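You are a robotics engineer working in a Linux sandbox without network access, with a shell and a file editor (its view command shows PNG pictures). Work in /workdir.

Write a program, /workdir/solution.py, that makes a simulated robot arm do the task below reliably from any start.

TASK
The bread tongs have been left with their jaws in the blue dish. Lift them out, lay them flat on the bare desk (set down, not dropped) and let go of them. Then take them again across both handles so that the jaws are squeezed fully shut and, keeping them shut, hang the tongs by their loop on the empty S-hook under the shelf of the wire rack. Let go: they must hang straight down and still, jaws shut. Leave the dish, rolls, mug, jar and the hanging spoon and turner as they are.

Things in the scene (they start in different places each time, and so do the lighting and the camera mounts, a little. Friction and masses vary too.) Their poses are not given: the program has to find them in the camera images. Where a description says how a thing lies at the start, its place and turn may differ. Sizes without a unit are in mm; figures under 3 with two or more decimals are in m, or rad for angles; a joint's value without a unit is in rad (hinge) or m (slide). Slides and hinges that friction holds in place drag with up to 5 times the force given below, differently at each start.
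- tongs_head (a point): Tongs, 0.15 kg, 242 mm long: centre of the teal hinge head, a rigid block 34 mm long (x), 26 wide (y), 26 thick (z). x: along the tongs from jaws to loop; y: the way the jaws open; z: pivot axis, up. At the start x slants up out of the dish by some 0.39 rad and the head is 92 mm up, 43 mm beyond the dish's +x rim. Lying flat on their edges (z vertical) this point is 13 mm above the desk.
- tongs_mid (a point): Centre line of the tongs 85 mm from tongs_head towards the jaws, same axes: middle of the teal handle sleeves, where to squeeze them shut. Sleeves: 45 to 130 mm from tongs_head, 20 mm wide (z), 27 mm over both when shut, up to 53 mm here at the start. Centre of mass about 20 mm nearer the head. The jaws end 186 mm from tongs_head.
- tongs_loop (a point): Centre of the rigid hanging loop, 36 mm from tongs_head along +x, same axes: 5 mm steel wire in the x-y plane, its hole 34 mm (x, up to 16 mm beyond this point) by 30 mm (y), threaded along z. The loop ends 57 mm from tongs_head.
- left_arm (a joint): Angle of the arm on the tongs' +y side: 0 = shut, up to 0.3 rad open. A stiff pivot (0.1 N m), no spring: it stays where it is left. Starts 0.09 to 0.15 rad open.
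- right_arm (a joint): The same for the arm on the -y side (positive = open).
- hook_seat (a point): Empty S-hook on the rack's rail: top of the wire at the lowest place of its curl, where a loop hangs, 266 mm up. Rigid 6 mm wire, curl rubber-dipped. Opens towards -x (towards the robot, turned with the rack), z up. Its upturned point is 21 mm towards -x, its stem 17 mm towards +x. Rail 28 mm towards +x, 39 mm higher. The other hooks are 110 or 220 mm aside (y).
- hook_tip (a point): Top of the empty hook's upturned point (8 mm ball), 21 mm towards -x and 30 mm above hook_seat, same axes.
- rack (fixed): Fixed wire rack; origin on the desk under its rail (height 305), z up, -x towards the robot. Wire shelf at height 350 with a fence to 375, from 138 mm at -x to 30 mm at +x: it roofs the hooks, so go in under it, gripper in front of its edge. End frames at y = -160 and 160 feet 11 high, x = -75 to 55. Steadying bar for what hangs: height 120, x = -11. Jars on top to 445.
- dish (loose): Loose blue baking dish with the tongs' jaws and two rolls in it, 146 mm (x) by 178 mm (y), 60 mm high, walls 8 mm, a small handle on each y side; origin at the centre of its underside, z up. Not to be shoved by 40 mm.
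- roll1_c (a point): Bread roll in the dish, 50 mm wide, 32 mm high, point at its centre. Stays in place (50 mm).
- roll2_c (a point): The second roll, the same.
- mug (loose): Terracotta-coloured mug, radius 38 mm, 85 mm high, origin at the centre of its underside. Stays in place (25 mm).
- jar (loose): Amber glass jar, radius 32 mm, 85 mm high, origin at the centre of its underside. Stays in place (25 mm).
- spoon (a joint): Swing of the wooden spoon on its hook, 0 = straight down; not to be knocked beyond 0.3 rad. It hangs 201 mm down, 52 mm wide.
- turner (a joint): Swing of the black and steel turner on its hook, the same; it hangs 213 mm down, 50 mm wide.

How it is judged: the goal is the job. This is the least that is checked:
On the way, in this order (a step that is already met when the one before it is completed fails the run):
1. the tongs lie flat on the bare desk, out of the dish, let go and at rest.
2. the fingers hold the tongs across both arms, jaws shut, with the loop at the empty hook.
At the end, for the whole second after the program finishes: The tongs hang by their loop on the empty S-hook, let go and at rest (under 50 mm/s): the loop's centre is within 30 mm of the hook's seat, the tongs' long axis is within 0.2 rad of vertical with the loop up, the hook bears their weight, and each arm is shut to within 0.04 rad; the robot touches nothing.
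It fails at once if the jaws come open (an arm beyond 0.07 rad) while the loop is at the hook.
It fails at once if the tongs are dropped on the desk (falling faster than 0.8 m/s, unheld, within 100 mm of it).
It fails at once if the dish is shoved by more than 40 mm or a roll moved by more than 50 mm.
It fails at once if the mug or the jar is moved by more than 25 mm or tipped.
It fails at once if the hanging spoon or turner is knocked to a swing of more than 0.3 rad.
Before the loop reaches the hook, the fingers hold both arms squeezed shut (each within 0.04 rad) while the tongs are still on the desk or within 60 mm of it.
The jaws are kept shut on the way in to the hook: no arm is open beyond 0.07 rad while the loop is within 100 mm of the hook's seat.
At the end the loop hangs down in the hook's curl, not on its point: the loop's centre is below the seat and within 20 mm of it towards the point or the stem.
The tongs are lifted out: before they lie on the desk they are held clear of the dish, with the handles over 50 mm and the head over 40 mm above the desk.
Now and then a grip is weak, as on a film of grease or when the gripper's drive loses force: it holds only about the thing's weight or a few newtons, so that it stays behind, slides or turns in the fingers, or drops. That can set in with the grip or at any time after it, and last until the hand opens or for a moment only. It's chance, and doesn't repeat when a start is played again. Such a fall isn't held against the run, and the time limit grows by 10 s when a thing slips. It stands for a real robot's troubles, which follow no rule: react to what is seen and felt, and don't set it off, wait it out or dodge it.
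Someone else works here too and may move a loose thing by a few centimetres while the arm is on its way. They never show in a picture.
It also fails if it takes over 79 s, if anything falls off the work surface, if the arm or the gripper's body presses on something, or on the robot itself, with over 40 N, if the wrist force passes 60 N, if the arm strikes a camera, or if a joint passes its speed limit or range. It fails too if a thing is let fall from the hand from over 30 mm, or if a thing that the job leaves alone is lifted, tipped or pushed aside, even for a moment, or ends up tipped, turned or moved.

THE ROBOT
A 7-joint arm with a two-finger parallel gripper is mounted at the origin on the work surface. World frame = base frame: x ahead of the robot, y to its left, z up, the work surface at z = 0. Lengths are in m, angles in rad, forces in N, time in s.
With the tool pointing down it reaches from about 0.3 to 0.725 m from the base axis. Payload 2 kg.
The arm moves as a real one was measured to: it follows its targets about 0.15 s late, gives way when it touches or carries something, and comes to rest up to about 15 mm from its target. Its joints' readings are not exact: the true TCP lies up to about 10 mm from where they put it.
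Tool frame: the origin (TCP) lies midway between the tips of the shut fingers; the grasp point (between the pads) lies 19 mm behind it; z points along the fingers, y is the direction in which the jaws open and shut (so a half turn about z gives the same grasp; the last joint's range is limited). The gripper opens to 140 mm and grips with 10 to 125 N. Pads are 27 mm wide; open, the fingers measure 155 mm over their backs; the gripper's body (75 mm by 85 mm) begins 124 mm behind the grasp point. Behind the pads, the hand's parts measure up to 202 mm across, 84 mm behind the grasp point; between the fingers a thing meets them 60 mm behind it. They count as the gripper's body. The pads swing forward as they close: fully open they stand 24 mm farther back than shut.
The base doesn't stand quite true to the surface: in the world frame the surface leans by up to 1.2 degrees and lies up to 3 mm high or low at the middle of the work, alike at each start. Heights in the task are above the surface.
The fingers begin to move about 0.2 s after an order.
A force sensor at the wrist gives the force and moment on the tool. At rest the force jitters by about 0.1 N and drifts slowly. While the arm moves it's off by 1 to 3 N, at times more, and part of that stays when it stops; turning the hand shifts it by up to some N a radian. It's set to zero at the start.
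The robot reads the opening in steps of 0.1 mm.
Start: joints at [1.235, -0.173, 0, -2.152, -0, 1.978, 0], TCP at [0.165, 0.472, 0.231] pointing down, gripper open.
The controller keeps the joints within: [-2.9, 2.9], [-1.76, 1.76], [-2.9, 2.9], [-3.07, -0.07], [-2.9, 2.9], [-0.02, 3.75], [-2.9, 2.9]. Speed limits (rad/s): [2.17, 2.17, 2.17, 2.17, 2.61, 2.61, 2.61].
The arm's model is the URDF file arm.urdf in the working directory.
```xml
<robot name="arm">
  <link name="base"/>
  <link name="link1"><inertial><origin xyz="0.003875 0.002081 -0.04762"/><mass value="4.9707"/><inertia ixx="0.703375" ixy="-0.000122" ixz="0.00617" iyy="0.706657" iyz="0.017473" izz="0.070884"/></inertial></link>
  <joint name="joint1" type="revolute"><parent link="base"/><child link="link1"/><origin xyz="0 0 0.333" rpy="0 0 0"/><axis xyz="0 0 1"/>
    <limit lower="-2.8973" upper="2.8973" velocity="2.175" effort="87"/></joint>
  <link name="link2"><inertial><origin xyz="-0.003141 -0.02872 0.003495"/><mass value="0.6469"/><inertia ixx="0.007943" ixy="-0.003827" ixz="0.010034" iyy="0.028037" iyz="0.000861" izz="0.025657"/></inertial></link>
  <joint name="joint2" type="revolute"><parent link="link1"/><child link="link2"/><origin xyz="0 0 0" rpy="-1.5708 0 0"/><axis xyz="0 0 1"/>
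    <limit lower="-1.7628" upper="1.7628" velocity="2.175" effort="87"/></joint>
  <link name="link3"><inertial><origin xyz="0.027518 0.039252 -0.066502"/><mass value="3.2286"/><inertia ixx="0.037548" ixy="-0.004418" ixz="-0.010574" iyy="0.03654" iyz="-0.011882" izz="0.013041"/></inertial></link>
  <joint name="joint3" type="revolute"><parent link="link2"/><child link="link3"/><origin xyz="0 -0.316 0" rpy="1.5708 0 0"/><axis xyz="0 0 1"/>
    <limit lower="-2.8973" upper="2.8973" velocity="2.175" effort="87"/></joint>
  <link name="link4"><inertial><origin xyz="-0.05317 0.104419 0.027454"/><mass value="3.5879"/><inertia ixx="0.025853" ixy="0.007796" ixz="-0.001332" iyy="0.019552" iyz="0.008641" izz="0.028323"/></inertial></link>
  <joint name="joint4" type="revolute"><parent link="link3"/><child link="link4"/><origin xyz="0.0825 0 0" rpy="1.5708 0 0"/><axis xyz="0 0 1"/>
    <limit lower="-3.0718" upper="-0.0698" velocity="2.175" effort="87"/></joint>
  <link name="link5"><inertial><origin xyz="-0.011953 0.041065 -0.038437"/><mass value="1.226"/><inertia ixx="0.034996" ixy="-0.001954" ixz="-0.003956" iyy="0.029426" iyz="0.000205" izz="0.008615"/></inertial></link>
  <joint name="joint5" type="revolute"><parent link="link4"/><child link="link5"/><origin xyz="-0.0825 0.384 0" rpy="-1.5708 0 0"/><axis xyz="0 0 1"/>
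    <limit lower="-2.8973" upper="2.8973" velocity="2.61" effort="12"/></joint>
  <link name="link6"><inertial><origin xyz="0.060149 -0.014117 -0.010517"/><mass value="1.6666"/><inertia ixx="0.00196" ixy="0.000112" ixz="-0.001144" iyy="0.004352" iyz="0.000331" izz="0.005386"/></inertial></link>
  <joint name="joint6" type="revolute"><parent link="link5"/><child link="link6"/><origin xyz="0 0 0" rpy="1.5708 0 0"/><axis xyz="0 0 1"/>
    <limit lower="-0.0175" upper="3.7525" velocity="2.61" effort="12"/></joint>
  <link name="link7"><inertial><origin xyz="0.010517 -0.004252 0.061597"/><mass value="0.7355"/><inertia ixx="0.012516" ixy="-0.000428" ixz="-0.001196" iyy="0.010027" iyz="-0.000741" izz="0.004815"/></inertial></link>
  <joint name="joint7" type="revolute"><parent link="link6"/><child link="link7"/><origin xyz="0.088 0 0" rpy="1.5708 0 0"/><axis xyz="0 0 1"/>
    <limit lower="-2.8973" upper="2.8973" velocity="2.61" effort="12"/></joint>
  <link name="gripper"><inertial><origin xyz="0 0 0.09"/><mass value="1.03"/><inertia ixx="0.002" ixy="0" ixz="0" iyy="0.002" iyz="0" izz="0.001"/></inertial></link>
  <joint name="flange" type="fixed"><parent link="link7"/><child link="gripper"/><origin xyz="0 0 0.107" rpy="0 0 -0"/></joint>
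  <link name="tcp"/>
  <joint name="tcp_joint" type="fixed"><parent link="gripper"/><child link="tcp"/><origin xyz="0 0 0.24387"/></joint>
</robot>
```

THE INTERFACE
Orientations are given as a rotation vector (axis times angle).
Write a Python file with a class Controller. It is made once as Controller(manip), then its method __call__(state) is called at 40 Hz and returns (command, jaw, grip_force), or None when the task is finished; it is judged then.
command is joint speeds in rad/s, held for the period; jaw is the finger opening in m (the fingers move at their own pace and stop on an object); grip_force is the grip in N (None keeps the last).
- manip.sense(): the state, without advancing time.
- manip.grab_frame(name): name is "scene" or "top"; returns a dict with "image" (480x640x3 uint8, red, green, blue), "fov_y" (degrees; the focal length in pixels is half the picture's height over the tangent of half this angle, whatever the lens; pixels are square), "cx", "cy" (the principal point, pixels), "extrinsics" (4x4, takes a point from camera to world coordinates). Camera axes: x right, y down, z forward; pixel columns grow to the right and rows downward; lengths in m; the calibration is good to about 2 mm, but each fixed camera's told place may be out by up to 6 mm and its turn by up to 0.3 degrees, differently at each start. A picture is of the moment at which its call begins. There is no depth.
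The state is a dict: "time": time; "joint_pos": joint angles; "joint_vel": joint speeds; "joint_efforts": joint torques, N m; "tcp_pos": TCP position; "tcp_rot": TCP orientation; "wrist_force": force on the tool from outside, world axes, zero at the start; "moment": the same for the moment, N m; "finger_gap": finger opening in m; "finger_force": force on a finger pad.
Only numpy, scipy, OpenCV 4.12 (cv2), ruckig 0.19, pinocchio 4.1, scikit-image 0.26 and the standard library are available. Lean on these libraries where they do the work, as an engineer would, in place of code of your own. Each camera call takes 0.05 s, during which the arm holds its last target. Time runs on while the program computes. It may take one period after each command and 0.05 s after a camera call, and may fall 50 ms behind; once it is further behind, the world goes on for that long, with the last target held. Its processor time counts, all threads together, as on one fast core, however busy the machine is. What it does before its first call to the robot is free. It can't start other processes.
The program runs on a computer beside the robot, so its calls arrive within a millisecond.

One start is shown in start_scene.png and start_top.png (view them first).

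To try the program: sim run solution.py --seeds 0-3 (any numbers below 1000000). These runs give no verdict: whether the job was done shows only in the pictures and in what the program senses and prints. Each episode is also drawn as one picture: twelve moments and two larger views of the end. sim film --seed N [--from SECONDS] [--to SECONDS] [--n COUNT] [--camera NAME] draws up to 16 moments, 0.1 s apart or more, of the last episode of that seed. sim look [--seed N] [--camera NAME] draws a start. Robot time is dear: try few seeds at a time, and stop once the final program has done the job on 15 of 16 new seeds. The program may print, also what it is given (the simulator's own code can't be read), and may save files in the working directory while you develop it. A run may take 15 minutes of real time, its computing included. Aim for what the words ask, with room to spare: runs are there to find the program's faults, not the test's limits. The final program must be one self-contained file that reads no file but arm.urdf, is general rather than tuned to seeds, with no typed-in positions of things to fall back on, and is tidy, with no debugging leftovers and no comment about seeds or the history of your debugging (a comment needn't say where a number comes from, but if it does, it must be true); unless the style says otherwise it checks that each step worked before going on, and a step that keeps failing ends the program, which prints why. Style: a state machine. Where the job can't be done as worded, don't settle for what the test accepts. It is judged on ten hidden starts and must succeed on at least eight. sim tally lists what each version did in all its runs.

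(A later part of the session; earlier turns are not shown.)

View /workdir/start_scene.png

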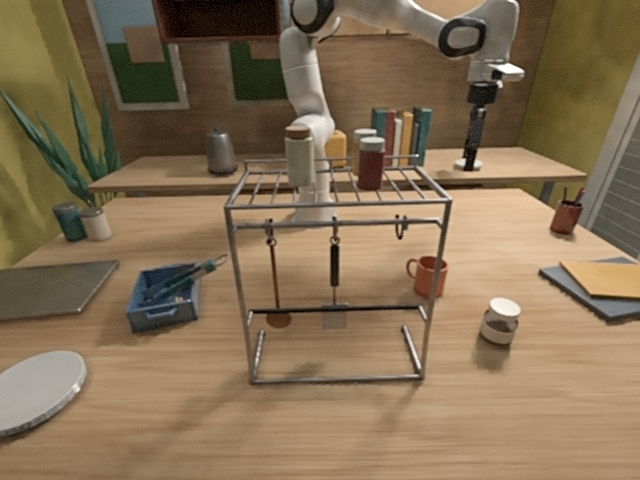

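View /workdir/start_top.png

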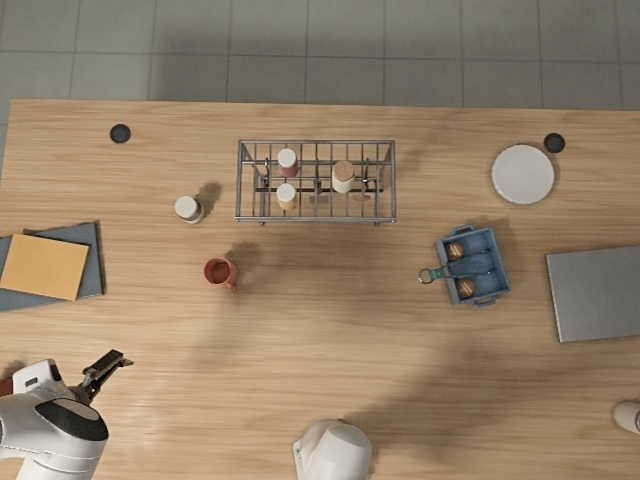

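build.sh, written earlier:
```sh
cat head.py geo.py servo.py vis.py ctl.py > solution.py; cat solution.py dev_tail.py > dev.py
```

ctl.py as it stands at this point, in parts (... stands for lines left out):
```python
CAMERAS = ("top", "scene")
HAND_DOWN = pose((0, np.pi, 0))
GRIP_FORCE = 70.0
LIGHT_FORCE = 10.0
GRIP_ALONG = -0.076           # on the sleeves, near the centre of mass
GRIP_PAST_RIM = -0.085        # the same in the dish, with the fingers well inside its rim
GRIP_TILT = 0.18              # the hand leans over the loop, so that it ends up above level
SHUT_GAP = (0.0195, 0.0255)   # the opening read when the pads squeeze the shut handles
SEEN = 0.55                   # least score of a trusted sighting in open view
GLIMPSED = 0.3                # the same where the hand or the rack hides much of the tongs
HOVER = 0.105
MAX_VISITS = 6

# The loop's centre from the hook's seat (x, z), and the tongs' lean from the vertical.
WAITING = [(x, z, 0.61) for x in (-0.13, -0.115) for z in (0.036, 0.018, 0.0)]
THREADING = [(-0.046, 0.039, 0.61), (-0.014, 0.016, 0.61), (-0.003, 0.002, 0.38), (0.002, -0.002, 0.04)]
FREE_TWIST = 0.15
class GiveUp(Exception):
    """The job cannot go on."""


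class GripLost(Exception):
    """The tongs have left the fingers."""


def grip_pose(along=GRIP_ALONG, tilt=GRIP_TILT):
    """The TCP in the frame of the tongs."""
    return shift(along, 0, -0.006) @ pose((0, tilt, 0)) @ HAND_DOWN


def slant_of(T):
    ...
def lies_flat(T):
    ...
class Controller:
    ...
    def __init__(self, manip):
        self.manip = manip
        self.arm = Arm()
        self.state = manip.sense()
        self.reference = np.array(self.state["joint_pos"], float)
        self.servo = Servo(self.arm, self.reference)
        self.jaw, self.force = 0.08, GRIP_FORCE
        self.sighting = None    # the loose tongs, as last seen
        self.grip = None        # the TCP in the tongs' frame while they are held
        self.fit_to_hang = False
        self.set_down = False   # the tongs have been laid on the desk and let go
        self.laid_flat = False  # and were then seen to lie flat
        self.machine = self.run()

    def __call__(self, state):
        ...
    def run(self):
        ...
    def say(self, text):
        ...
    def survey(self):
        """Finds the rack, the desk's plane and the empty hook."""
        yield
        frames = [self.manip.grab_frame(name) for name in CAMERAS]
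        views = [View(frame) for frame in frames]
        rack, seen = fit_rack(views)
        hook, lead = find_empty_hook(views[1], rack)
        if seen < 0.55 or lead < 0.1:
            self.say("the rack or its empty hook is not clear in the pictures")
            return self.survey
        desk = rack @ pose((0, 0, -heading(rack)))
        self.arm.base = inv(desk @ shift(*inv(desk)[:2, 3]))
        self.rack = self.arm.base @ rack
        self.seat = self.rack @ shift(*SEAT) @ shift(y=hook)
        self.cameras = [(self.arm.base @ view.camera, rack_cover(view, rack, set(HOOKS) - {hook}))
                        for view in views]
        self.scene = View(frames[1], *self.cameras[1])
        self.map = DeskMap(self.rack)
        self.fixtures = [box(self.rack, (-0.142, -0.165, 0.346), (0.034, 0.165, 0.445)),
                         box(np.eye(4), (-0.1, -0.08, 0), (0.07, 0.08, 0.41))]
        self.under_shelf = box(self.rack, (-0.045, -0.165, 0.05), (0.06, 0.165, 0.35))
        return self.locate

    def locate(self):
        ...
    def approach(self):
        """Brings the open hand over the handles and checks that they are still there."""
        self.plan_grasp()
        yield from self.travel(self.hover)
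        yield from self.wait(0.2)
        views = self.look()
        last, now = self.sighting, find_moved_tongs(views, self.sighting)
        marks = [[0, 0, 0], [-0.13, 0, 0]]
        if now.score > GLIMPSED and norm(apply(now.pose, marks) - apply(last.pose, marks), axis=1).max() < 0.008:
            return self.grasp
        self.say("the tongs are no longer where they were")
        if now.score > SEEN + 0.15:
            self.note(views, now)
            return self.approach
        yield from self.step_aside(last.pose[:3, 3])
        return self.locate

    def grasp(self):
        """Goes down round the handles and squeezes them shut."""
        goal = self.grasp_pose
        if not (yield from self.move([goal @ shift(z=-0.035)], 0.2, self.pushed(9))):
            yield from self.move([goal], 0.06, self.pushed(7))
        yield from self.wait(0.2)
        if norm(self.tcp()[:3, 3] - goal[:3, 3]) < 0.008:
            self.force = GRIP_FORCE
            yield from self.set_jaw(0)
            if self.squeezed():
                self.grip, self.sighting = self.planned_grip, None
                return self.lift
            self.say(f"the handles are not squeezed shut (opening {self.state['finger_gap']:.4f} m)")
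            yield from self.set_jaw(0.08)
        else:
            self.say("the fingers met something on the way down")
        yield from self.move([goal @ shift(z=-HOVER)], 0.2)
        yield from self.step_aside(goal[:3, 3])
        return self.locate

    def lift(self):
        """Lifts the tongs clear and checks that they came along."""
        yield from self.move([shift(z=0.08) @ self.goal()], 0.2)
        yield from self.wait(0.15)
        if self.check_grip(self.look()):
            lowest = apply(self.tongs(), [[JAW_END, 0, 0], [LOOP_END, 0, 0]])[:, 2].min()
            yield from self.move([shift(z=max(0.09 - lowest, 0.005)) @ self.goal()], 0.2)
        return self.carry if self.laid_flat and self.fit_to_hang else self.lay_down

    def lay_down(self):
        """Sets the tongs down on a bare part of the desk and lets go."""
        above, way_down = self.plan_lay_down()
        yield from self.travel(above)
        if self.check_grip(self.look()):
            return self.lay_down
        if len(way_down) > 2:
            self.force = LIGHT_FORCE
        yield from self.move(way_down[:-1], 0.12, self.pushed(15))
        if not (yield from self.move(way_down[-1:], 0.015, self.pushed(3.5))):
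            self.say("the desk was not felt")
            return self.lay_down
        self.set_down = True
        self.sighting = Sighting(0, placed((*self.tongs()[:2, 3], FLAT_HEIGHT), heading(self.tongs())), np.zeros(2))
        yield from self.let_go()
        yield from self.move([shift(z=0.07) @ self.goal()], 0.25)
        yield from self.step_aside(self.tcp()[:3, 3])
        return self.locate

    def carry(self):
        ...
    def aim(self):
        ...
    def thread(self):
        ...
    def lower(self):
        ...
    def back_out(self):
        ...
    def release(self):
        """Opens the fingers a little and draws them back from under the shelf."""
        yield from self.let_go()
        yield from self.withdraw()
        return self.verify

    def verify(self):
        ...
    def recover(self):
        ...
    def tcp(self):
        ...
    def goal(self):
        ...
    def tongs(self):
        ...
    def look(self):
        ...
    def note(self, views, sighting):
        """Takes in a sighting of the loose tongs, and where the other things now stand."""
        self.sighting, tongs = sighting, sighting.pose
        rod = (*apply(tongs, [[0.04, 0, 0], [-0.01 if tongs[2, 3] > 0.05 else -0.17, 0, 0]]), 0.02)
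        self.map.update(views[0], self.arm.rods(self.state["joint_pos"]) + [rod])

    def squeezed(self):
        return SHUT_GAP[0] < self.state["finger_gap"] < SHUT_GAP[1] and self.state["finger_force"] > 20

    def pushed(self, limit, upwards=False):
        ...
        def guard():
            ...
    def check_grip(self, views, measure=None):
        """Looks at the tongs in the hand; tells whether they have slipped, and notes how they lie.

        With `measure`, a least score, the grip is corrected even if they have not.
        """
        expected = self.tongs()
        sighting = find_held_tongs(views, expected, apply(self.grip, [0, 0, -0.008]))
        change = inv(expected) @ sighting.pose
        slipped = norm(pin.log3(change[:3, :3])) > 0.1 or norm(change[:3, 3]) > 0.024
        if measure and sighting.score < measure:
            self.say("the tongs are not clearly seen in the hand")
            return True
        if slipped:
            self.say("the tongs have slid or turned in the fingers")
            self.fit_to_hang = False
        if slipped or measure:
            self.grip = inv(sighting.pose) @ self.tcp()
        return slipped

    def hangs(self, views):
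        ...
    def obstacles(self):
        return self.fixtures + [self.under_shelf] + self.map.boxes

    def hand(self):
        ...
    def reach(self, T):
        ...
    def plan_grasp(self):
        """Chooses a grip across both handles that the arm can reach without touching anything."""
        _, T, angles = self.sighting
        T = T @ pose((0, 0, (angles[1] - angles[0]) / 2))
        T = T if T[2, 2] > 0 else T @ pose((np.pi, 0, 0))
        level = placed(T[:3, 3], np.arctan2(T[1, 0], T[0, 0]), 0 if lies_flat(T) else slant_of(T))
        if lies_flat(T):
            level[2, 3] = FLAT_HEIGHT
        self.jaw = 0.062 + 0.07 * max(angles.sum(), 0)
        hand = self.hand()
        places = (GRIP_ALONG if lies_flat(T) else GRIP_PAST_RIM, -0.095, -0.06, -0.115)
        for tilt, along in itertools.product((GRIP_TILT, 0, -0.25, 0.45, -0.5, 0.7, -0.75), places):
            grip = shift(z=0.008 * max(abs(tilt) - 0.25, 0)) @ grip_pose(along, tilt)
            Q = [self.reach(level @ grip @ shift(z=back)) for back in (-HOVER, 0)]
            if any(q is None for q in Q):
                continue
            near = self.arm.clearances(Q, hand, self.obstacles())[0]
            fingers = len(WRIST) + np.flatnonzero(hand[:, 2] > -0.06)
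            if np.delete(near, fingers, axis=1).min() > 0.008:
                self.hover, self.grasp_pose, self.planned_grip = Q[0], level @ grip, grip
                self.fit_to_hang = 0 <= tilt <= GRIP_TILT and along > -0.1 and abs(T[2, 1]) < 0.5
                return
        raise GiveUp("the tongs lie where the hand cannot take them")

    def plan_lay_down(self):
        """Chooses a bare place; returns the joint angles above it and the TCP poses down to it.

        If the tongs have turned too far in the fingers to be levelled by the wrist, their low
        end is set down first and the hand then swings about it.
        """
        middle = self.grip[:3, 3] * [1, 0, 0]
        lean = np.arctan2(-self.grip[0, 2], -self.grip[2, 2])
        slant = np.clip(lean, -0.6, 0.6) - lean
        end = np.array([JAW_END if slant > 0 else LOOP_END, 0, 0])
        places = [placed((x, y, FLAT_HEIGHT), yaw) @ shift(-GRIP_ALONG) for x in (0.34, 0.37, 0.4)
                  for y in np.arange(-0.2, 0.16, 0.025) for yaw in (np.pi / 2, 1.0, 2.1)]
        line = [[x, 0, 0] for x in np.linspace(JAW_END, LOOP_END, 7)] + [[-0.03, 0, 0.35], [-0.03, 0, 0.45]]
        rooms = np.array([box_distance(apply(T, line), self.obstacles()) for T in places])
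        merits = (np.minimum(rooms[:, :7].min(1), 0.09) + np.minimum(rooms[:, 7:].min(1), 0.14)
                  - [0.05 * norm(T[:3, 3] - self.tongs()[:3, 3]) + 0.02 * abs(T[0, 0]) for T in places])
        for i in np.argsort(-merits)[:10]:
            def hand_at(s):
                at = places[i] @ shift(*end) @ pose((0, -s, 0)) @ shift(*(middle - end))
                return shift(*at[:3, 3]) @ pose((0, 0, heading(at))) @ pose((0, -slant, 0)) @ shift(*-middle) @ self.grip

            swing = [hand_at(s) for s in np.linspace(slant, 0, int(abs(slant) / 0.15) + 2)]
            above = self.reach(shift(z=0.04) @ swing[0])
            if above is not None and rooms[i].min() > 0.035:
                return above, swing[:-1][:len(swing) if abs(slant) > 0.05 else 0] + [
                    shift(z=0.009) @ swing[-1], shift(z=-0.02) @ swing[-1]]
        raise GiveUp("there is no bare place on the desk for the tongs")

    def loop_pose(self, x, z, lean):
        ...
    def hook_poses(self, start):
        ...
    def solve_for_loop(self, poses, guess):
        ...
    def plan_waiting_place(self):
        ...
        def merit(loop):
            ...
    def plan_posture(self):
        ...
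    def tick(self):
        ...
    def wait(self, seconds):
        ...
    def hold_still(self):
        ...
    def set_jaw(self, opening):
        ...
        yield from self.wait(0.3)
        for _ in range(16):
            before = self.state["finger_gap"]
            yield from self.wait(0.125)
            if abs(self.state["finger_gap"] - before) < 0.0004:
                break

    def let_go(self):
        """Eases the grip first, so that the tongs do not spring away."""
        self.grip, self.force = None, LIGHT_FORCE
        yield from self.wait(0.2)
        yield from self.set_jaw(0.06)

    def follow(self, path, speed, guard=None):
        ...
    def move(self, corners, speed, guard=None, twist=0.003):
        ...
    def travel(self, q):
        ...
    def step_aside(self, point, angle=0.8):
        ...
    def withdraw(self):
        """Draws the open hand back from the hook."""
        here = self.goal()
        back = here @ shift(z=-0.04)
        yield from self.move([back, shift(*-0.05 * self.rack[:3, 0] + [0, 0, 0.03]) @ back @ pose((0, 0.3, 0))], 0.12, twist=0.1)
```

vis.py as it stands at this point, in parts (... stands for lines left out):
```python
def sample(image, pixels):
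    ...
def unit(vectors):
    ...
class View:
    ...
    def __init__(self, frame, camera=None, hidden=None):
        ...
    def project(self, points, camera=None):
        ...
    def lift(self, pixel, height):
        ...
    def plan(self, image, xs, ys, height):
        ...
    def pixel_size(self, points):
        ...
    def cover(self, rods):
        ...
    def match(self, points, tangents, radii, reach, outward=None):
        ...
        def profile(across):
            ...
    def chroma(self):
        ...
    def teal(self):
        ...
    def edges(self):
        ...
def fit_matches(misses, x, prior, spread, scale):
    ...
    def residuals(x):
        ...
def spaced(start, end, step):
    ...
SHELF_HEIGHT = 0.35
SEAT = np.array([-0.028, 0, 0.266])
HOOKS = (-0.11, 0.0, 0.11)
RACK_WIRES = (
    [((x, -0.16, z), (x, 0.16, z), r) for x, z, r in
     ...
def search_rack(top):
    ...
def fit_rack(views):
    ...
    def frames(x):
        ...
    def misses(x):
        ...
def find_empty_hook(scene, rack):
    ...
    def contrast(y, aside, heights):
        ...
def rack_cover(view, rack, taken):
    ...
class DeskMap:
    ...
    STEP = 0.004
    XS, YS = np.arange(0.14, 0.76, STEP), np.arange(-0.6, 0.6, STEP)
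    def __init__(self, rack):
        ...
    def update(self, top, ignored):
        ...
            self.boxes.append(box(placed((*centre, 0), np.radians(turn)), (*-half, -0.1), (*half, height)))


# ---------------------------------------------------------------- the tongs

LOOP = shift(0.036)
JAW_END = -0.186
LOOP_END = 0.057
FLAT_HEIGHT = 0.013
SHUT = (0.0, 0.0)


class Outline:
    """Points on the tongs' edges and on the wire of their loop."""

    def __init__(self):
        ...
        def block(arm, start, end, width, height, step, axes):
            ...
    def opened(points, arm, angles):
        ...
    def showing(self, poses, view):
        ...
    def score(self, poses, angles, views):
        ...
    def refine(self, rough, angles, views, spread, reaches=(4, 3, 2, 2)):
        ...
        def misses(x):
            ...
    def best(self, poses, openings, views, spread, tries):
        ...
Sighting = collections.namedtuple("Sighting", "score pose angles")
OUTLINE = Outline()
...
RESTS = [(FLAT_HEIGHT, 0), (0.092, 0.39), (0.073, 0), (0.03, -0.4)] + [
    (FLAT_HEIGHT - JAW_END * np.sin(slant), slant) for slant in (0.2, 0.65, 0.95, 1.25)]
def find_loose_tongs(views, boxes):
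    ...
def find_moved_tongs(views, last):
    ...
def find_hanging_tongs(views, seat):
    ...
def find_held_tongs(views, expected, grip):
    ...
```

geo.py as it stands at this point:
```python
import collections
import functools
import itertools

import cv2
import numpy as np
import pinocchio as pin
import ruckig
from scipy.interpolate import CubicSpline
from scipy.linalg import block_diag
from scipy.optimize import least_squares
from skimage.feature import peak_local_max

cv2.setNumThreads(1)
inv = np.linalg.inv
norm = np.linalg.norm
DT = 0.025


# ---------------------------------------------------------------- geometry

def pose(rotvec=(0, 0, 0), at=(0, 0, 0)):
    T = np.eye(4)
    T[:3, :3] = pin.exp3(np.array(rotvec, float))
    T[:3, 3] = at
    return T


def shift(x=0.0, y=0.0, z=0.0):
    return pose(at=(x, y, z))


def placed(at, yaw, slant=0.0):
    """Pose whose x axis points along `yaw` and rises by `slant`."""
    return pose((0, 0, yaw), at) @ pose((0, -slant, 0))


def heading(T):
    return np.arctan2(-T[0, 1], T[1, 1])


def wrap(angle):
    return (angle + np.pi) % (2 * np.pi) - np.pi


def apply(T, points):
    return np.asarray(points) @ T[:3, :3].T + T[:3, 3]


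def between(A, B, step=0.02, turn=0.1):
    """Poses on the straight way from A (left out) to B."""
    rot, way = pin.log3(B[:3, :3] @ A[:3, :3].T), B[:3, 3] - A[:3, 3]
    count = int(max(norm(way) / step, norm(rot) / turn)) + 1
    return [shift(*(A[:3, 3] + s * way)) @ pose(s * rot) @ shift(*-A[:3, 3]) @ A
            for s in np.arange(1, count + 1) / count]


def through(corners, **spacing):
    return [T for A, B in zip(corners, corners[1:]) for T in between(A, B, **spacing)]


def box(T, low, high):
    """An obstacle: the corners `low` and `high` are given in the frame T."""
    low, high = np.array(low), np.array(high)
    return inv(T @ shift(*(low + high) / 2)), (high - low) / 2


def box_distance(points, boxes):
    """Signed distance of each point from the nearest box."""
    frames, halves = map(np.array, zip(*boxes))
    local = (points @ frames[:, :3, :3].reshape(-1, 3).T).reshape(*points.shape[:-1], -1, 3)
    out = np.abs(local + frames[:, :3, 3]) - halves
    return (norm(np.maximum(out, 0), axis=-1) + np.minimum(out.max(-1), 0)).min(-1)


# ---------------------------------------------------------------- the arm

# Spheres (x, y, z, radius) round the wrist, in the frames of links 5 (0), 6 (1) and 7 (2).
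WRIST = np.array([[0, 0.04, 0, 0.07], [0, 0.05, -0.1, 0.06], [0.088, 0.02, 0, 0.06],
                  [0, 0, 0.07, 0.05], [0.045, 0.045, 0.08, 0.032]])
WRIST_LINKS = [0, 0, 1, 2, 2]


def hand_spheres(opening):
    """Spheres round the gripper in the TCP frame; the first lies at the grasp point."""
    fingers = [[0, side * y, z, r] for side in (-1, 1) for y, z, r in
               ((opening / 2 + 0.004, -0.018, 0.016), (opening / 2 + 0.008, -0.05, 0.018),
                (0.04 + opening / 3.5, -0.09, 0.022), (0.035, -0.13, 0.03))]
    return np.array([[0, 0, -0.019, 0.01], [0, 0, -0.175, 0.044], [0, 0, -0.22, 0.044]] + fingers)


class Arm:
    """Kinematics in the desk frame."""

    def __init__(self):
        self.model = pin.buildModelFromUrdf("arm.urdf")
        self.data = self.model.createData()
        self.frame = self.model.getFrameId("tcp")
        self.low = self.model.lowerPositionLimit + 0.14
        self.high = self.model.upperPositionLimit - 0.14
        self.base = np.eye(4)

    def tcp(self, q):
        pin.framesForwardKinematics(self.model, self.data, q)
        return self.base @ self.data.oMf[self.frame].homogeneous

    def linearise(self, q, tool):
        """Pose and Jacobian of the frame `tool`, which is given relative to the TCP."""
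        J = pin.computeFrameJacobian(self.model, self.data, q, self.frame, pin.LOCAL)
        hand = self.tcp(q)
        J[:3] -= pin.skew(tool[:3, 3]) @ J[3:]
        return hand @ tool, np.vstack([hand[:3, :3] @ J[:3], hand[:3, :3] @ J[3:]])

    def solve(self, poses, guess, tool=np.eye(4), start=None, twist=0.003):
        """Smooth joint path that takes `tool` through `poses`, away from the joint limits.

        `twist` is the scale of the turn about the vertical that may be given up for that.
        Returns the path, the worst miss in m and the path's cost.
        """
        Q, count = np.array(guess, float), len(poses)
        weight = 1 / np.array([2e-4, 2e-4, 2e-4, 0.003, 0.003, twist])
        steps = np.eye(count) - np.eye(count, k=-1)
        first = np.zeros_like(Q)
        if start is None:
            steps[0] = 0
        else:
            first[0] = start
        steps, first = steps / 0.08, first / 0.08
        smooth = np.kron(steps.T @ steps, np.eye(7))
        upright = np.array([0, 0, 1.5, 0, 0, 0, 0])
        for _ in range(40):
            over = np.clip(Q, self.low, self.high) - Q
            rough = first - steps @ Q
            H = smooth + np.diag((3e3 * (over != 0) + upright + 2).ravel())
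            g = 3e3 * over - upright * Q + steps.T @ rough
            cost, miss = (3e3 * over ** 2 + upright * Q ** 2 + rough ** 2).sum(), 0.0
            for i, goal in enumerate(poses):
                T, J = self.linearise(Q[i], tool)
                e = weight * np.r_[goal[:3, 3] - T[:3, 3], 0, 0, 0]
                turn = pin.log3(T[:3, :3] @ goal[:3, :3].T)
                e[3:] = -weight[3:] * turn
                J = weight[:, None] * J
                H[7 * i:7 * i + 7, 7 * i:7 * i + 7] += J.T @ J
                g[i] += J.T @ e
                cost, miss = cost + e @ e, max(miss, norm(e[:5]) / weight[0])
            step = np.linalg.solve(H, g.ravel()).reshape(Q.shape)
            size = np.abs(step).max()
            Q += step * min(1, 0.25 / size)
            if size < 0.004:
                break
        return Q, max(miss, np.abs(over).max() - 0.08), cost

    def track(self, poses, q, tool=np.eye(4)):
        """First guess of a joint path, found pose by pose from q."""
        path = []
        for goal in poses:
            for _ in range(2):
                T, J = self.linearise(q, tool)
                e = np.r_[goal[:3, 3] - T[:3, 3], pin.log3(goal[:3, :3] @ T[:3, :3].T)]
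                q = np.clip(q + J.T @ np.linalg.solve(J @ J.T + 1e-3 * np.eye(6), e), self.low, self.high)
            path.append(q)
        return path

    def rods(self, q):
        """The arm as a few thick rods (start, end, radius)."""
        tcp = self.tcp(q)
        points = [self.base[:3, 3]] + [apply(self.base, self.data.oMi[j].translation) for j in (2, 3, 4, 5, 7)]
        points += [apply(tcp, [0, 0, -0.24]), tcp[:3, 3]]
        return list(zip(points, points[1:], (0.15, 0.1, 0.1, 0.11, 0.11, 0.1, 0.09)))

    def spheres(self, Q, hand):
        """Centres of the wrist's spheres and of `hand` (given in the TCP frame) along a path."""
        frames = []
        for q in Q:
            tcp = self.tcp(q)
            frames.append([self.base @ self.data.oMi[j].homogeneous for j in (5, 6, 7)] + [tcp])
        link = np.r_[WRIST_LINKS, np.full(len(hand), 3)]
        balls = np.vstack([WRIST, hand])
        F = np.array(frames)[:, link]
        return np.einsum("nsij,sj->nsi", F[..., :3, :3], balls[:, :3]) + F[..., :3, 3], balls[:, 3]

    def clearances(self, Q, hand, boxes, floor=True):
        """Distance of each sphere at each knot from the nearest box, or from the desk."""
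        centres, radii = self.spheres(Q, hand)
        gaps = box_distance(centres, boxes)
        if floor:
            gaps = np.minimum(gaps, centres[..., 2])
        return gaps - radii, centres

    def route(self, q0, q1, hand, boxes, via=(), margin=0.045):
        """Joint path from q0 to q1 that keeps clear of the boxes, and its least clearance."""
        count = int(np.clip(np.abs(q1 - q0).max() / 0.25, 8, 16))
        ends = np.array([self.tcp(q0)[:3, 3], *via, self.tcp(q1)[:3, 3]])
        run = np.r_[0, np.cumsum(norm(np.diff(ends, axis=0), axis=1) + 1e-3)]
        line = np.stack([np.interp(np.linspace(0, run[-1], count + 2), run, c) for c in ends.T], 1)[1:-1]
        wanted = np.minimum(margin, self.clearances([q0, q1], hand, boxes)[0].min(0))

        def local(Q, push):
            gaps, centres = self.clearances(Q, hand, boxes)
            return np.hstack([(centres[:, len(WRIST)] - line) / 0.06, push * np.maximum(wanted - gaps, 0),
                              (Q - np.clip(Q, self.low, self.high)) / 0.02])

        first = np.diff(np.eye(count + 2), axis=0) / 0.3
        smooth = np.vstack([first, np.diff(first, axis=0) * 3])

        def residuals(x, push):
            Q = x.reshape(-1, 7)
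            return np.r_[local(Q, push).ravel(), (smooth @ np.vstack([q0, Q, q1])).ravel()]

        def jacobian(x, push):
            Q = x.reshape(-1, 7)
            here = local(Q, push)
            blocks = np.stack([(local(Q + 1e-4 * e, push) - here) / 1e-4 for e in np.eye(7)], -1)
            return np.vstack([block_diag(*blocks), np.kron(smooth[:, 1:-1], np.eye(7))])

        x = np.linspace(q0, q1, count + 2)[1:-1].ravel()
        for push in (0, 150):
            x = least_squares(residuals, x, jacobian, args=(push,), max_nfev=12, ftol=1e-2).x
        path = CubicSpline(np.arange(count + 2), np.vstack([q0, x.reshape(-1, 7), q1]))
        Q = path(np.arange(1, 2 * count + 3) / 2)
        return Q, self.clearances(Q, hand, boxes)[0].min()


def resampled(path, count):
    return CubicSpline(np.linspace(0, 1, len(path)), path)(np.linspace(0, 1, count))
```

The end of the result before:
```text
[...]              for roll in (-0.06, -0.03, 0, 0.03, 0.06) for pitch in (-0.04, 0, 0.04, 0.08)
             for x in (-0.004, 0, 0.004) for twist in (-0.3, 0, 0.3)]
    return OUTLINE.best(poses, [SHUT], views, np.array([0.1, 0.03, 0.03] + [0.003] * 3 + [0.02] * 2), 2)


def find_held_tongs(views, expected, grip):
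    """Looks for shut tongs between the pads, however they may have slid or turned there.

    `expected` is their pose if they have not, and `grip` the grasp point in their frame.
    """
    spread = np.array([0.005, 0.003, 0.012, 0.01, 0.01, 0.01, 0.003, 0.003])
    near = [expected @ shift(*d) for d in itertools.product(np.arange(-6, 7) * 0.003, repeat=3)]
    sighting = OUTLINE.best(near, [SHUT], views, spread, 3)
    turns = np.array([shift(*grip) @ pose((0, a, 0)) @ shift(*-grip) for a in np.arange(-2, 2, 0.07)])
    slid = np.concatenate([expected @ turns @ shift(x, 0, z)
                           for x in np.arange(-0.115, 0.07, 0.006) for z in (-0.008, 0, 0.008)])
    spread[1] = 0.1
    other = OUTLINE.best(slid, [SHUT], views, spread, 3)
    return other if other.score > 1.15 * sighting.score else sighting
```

```bash
cd /workdir && cp ctl.py old/ctl_v1.py && cp geo.py old/geo_v1.py && python - <<'E'
s=open('ctl.py').read()
def R(a,b):
    global s
    assert s.count(a)==1,a
    s=s.replace(a,b)
R("""SEEN = 0.55 ""","""SIDE_GAP = (0.012, 0.0195)    # and when they hold the handles by their edges
TIP_OVER = 0.75               # roll at which tongs taken from their side fall flat when let go
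SEEN = 0.55 """)
R("def grip_pose(along=GRIP_ALONG, tilt=GRIP_TILT):","def grip_pose(along, tilt):")
R("""        self.fit_to_hang = False
        self.set_down""","""        self.on_side = False    # they were found on their side, and are held by the handles' edges
        self.fit_to_hang = False  # they are held as the way in to the hook needs it
        self.set_down""")
R("""                         box(np.eye(4), (-0.1, -0.08, 0), (0.07, 0.08, 0.41))]
        self.under_shelf = box(self.rack, (-0.045, -0.165, 0.05), (0.06, 0.165, 0.35))
""","""                         box(np.eye(4), (-0.1, -0.08, 0), (0.07, 0.08, 0.41))]
        self.under_shelf = [box(self.rack, (-0.045, -0.165, 0.05), (0.06, 0.165, 0.35))] + [
            box(self.rack @ shift(y=y), (-0.075, -0.006, 0), (0.055, 0.006, 0.011)) for y in (-0.16, 0.16)]
""")
R("self.fixtures + [self.under_shelf] + self.map","self.fixtures + self.under_shelf + self.map")
R("""        yield from self.move([shift(z=0.08) @ self.goal()], 0.2)
        yield from self.wait(0.15)
        if self.check_grip(self.look()):
            lowest = apply(self.tongs(), [[JAW_END, 0, 0], [LOOP_END, 0, 0]])[:, 2].min()
            yield from self.move([shift(z=max(0.09 - lowest, 0.005)) @ self.goal()], 0.2)
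""","""        ends = apply(inv(self.rack) @ self.tongs(), ENDS)
        under_rack = max((x + 0.08 for x, y, _ in ends if abs(y) < 0.18), default=0)
        if under_rack > 0:
            low = shift(z=0.02) @ self.goal()
            yield from self.move([low, shift(*-under_rack * self.rack[:3, 0]) @ low], 0.1, self.pushed(7))
        yield from self.move([shift(z=0.08) @ self.goal()], 0.2)
        yield from self.wait(0.15)
        views = self.look()
        if self.check_grip(views):
            lowest = apply(self.tongs(), ENDS)[:, 2].min()
            yield from self.move([shift(z=max(0.09 - lowest, 0.005)) @ self.goal()], 0.2)
        else:
            self.update_map(views[0], self.tongs(), JAW_END)
""")
R("""        yield from self.let_go()
        yield from self.move([shift(z=0.07) @ self.goal()], 0.25)
""","""        yield from self.let_go(0.042 if self.on_side else 0.06)
        yield from self.move([shift(z=0.05) @ self.goal() @ shift(z=-0.02)], 0.25)
""")
R("""        yield from self.let_go()
        yield from self.withdraw()""","""        yield from self.let_go(0.06)
        yield from self.withdraw()""")
R("def let_go(self):","def let_go(self, opening):")
R("""        yield from self.wait(0.2)
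        yield from self.set_jaw(0.06)""","""        yield from self.wait(0.2)
        yield from self.set_jaw(opening)""")
R("""        self.sighting, tongs = sighting, sighting.pose
        rod = (*apply(tongs, [[0.04, 0, 0], [-0.01 if tongs[2, 3] > 0.05 else -0.17, 0, 0]]), 0.02)
        self.map.update(views[0], self.arm.rods(self.state["joint_pos"]) + [rod])

    def squeezed(self):
        return SHUT_GAP[0] < self.state["finger_gap"] < SHUT_GAP[1] and self.state["finger_force"] > 20
""","""        self.sighting = sighting
        self.update_map(views[0], sighting.pose, -0.01 if sighting.pose[2, 3] > 0.05 else -0.17)

    def update_map(self, top, tongs, end):
        \"\"\"Maps the desk, leaving out the arm and the tongs from their loop to x = `end`.\"\"\"
        rod = (*apply(tongs, [[0.04, 0, 0], [end, 0, 0]]), 0.02)
        self.map.update(top, self.arm.rods(self.state["joint_pos"]) + [rod])

    def squeezed(self):
        least, most = SIDE_GAP if self.on_side else SHUT_GAP
        return least < self.state["finger_gap"] < most and self.state["finger_force"] > 20
""")
R("""        expected = self.tongs()
        sighting = find_held""","""        if self.on_side:
            return False
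        expected = self.tongs()
        sighting = find_held""")
a=s.index("        hand = self.hand()\n        places");b=s.index("    def plan_lay_down")
s=s[:a]+'''        self.on_side = abs(T[2, 1]) > 0.7
        hand, obstacles, options = self.hand(), self.obstacles(), []
        fingers = len(WRIST) + np.flatnonzero(hand[:, 2] > -0.06)
        on_desk = T[2, 3] < 0.03
        places = (GRIP_ALONG if on_desk else GRIP_PAST_RIM, -0.095, -0.06, -0.115)
        for tilt, along in itertools.product((GRIP_TILT, 0, -0.25, 0.45, -0.5, 0.7, -0.75), places):
            grip = shift(z=0.008 * max(abs(tilt) - 0.25, 0)) @ grip_pose(along, tilt)
            Q = [self.reach(level @ grip @ shift(z=back)) for back in (-HOVER, 0)]
            if any(q is None for q in Q):
                continue
            near, centres = self.arm.clearances(Q, hand, obstacles)
            if np.delete(near, fingers, axis=1).min() > 0.008:
                finger_room = box_distance(centres[:, fingers], obstacles).min()
                options.append((finger_room, Q[0], grip, 0 <= tilt <= GRIP_TILT and along > -0.1))
                if finger_room > 0.018 or not on_desk:
                    break
        if not options:
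            raise GiveUp("the tongs lie where the hand cannot take them")
        _, self.hover, self.planned_grip, usual = max(options, key=lambda option: option[0])
        self.grasp_pose = level @ self.planned_grip
        self.fit_to_hang = usual and not self.on_side

'''+s[b:]
R("""        end is set down first and the hand then swings about it.
        \"\"\"
""","""        end is set down first and the hand then swings about it. Tongs taken from their side are
        rolled over.
        \"\"\"
        grip = shift(z=0.006) @ pose((TIP_OVER, 0, 0)) @ self.grip if self.on_side else self.grip
""")
R("""                return shift(*at[:3, 3]) @ pose((0, 0, heading(at))) @ pose((0, -slant, 0)) @ shift(*-middle) @ self.grip
""","""                return placed(at[:3, 3], heading(at), slant) @ shift(*-middle) @ grip
""")
R("""        here = self.goal()
        back = here @ shift(z=-0.04)
        yield from self.move([back, shift(*-0.05 * self.rack[:3, 0] + [0, 0, 0.03]) @ back @ pose((0, 0.3, 0))], 0.12, twist=0.1)""",
"""        share = np.clip(1 + (inv(self.seat) @ self.goal())[0, 3] / 0.09, 0.1, 1)
        back = self.goal() @ shift(z=-0.04 * share)
        away = shift(*share * (self.rack[:3, :3] @ [-0.05, 0, 0.03])) @ back @ pose((0, 0.3 * share, 0))
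        yield from self.move([back, away], 0.12, twist=0.1)""")
R('"""Draws the open hand back from the hook."""','"""Draws the open hand back from the hook, the farther the nearer it is."""')
open('ctl.py','w').write(s)

s=open('vis.py').read()
R("LOOP_END = 0.057\n","LOOP_END = 0.057\nENDS = [[JAW_END, 0, 0], [LOOP_END, 0, 0]]\n")
open('vis.py','w').write(s)

s=open('geo.py').read()
R("def clearances(self, Q, hand, boxes, floor=True):","def clearances(self, Q, hand, boxes):")
R('or from the desk."""','or the desk; and its centre."""')
R("""        gaps = box_distance(centres, boxes)
        if floor:
            gaps = np.minimum(gaps, centres[..., 2])
        return gaps - radii, centres""","""        return np.minimum(box_distance(centres, boxes), centres[..., 2]) - radii, centres""")
R("via=(), ","")
R("""        ends = np.array([self.tcp(q0)[:3, 3], *via, self.tcp(q1)[:3, 3]])
        run = np.r_[0, np.cumsum(norm(np.diff(ends, axis=0), axis=1) + 1e-3)]
        line = np.stack([np.interp(np.linspace(0, run[-1], count + 2), run, c) for c in ends.T], 1)[1:-1]
""","""        line = np.linspace(self.tcp(q0)[:3, 3], self.tcp(q1)[:3, 3], count + 2)[1:-1]
""")
r='''

def resampled(path, count):
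    return CubicSpline(np.linspace(0, 1, len(path)), path)(np.linspace(0, 1, count))
'''
R(r,"")
R("\n\ndef box(T",r+"\n\ndef box(T")
R("""    def track(self, poses, q, tool=np.eye(4)):""","    def track(self, poses, q):")
R("""                T, J = self.linearise(q, tool)""","                T, J = self.linearise(q, np.eye(4))")
open('geo.py','w').write(s)
E
sh build.sh; cat fault_tail.py; tail -3 f_a.py f_b.py f_c.py f_d.py | head -0; grep -h '^FAULT' f_?.py; grep -n "def \|^class " servo.py; sed -n '/^class Servo/,$p' geo.py | head -3; sim --help | head -30
```

```text

_Dev = Controller
class Controller(_Dev):
    t0 = None; n = 0; prev = ''
    def __call__(s, st):
        out = super().__call__(st)
        tag, nth, delay, dur, jaw = FAULT
        if s.tag != s.prev and s.tag == tag:
            s.n += 1
            if s.n == nth: s.t0 = st['time']; s.k = 0
        s.prev = s.tag
        if out and s.t0 is not None:
            s.k += 1
            if delay <= s.k * DT < delay + dur: return out[0], jaw, 10.0
        return out
FAULT = ('aim',1,0,.15,.031)
FAULT = ('thread',1,.9,.15,.031)
FAULT = ('thread',1,3.2,.3,.04)
FAULT = ('thread',1,1,.4,.05)
3:class Servo:
18:    def __init__(self, arm, q):
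25:    def command(self, reference, q):
usage: sim [-h] {run,look,film,tally} ...

positional arguments:
  {run,look,film,tally}

options:
  -h, --help            show this help message and exit
tail: option used in invalid context -- 3
```

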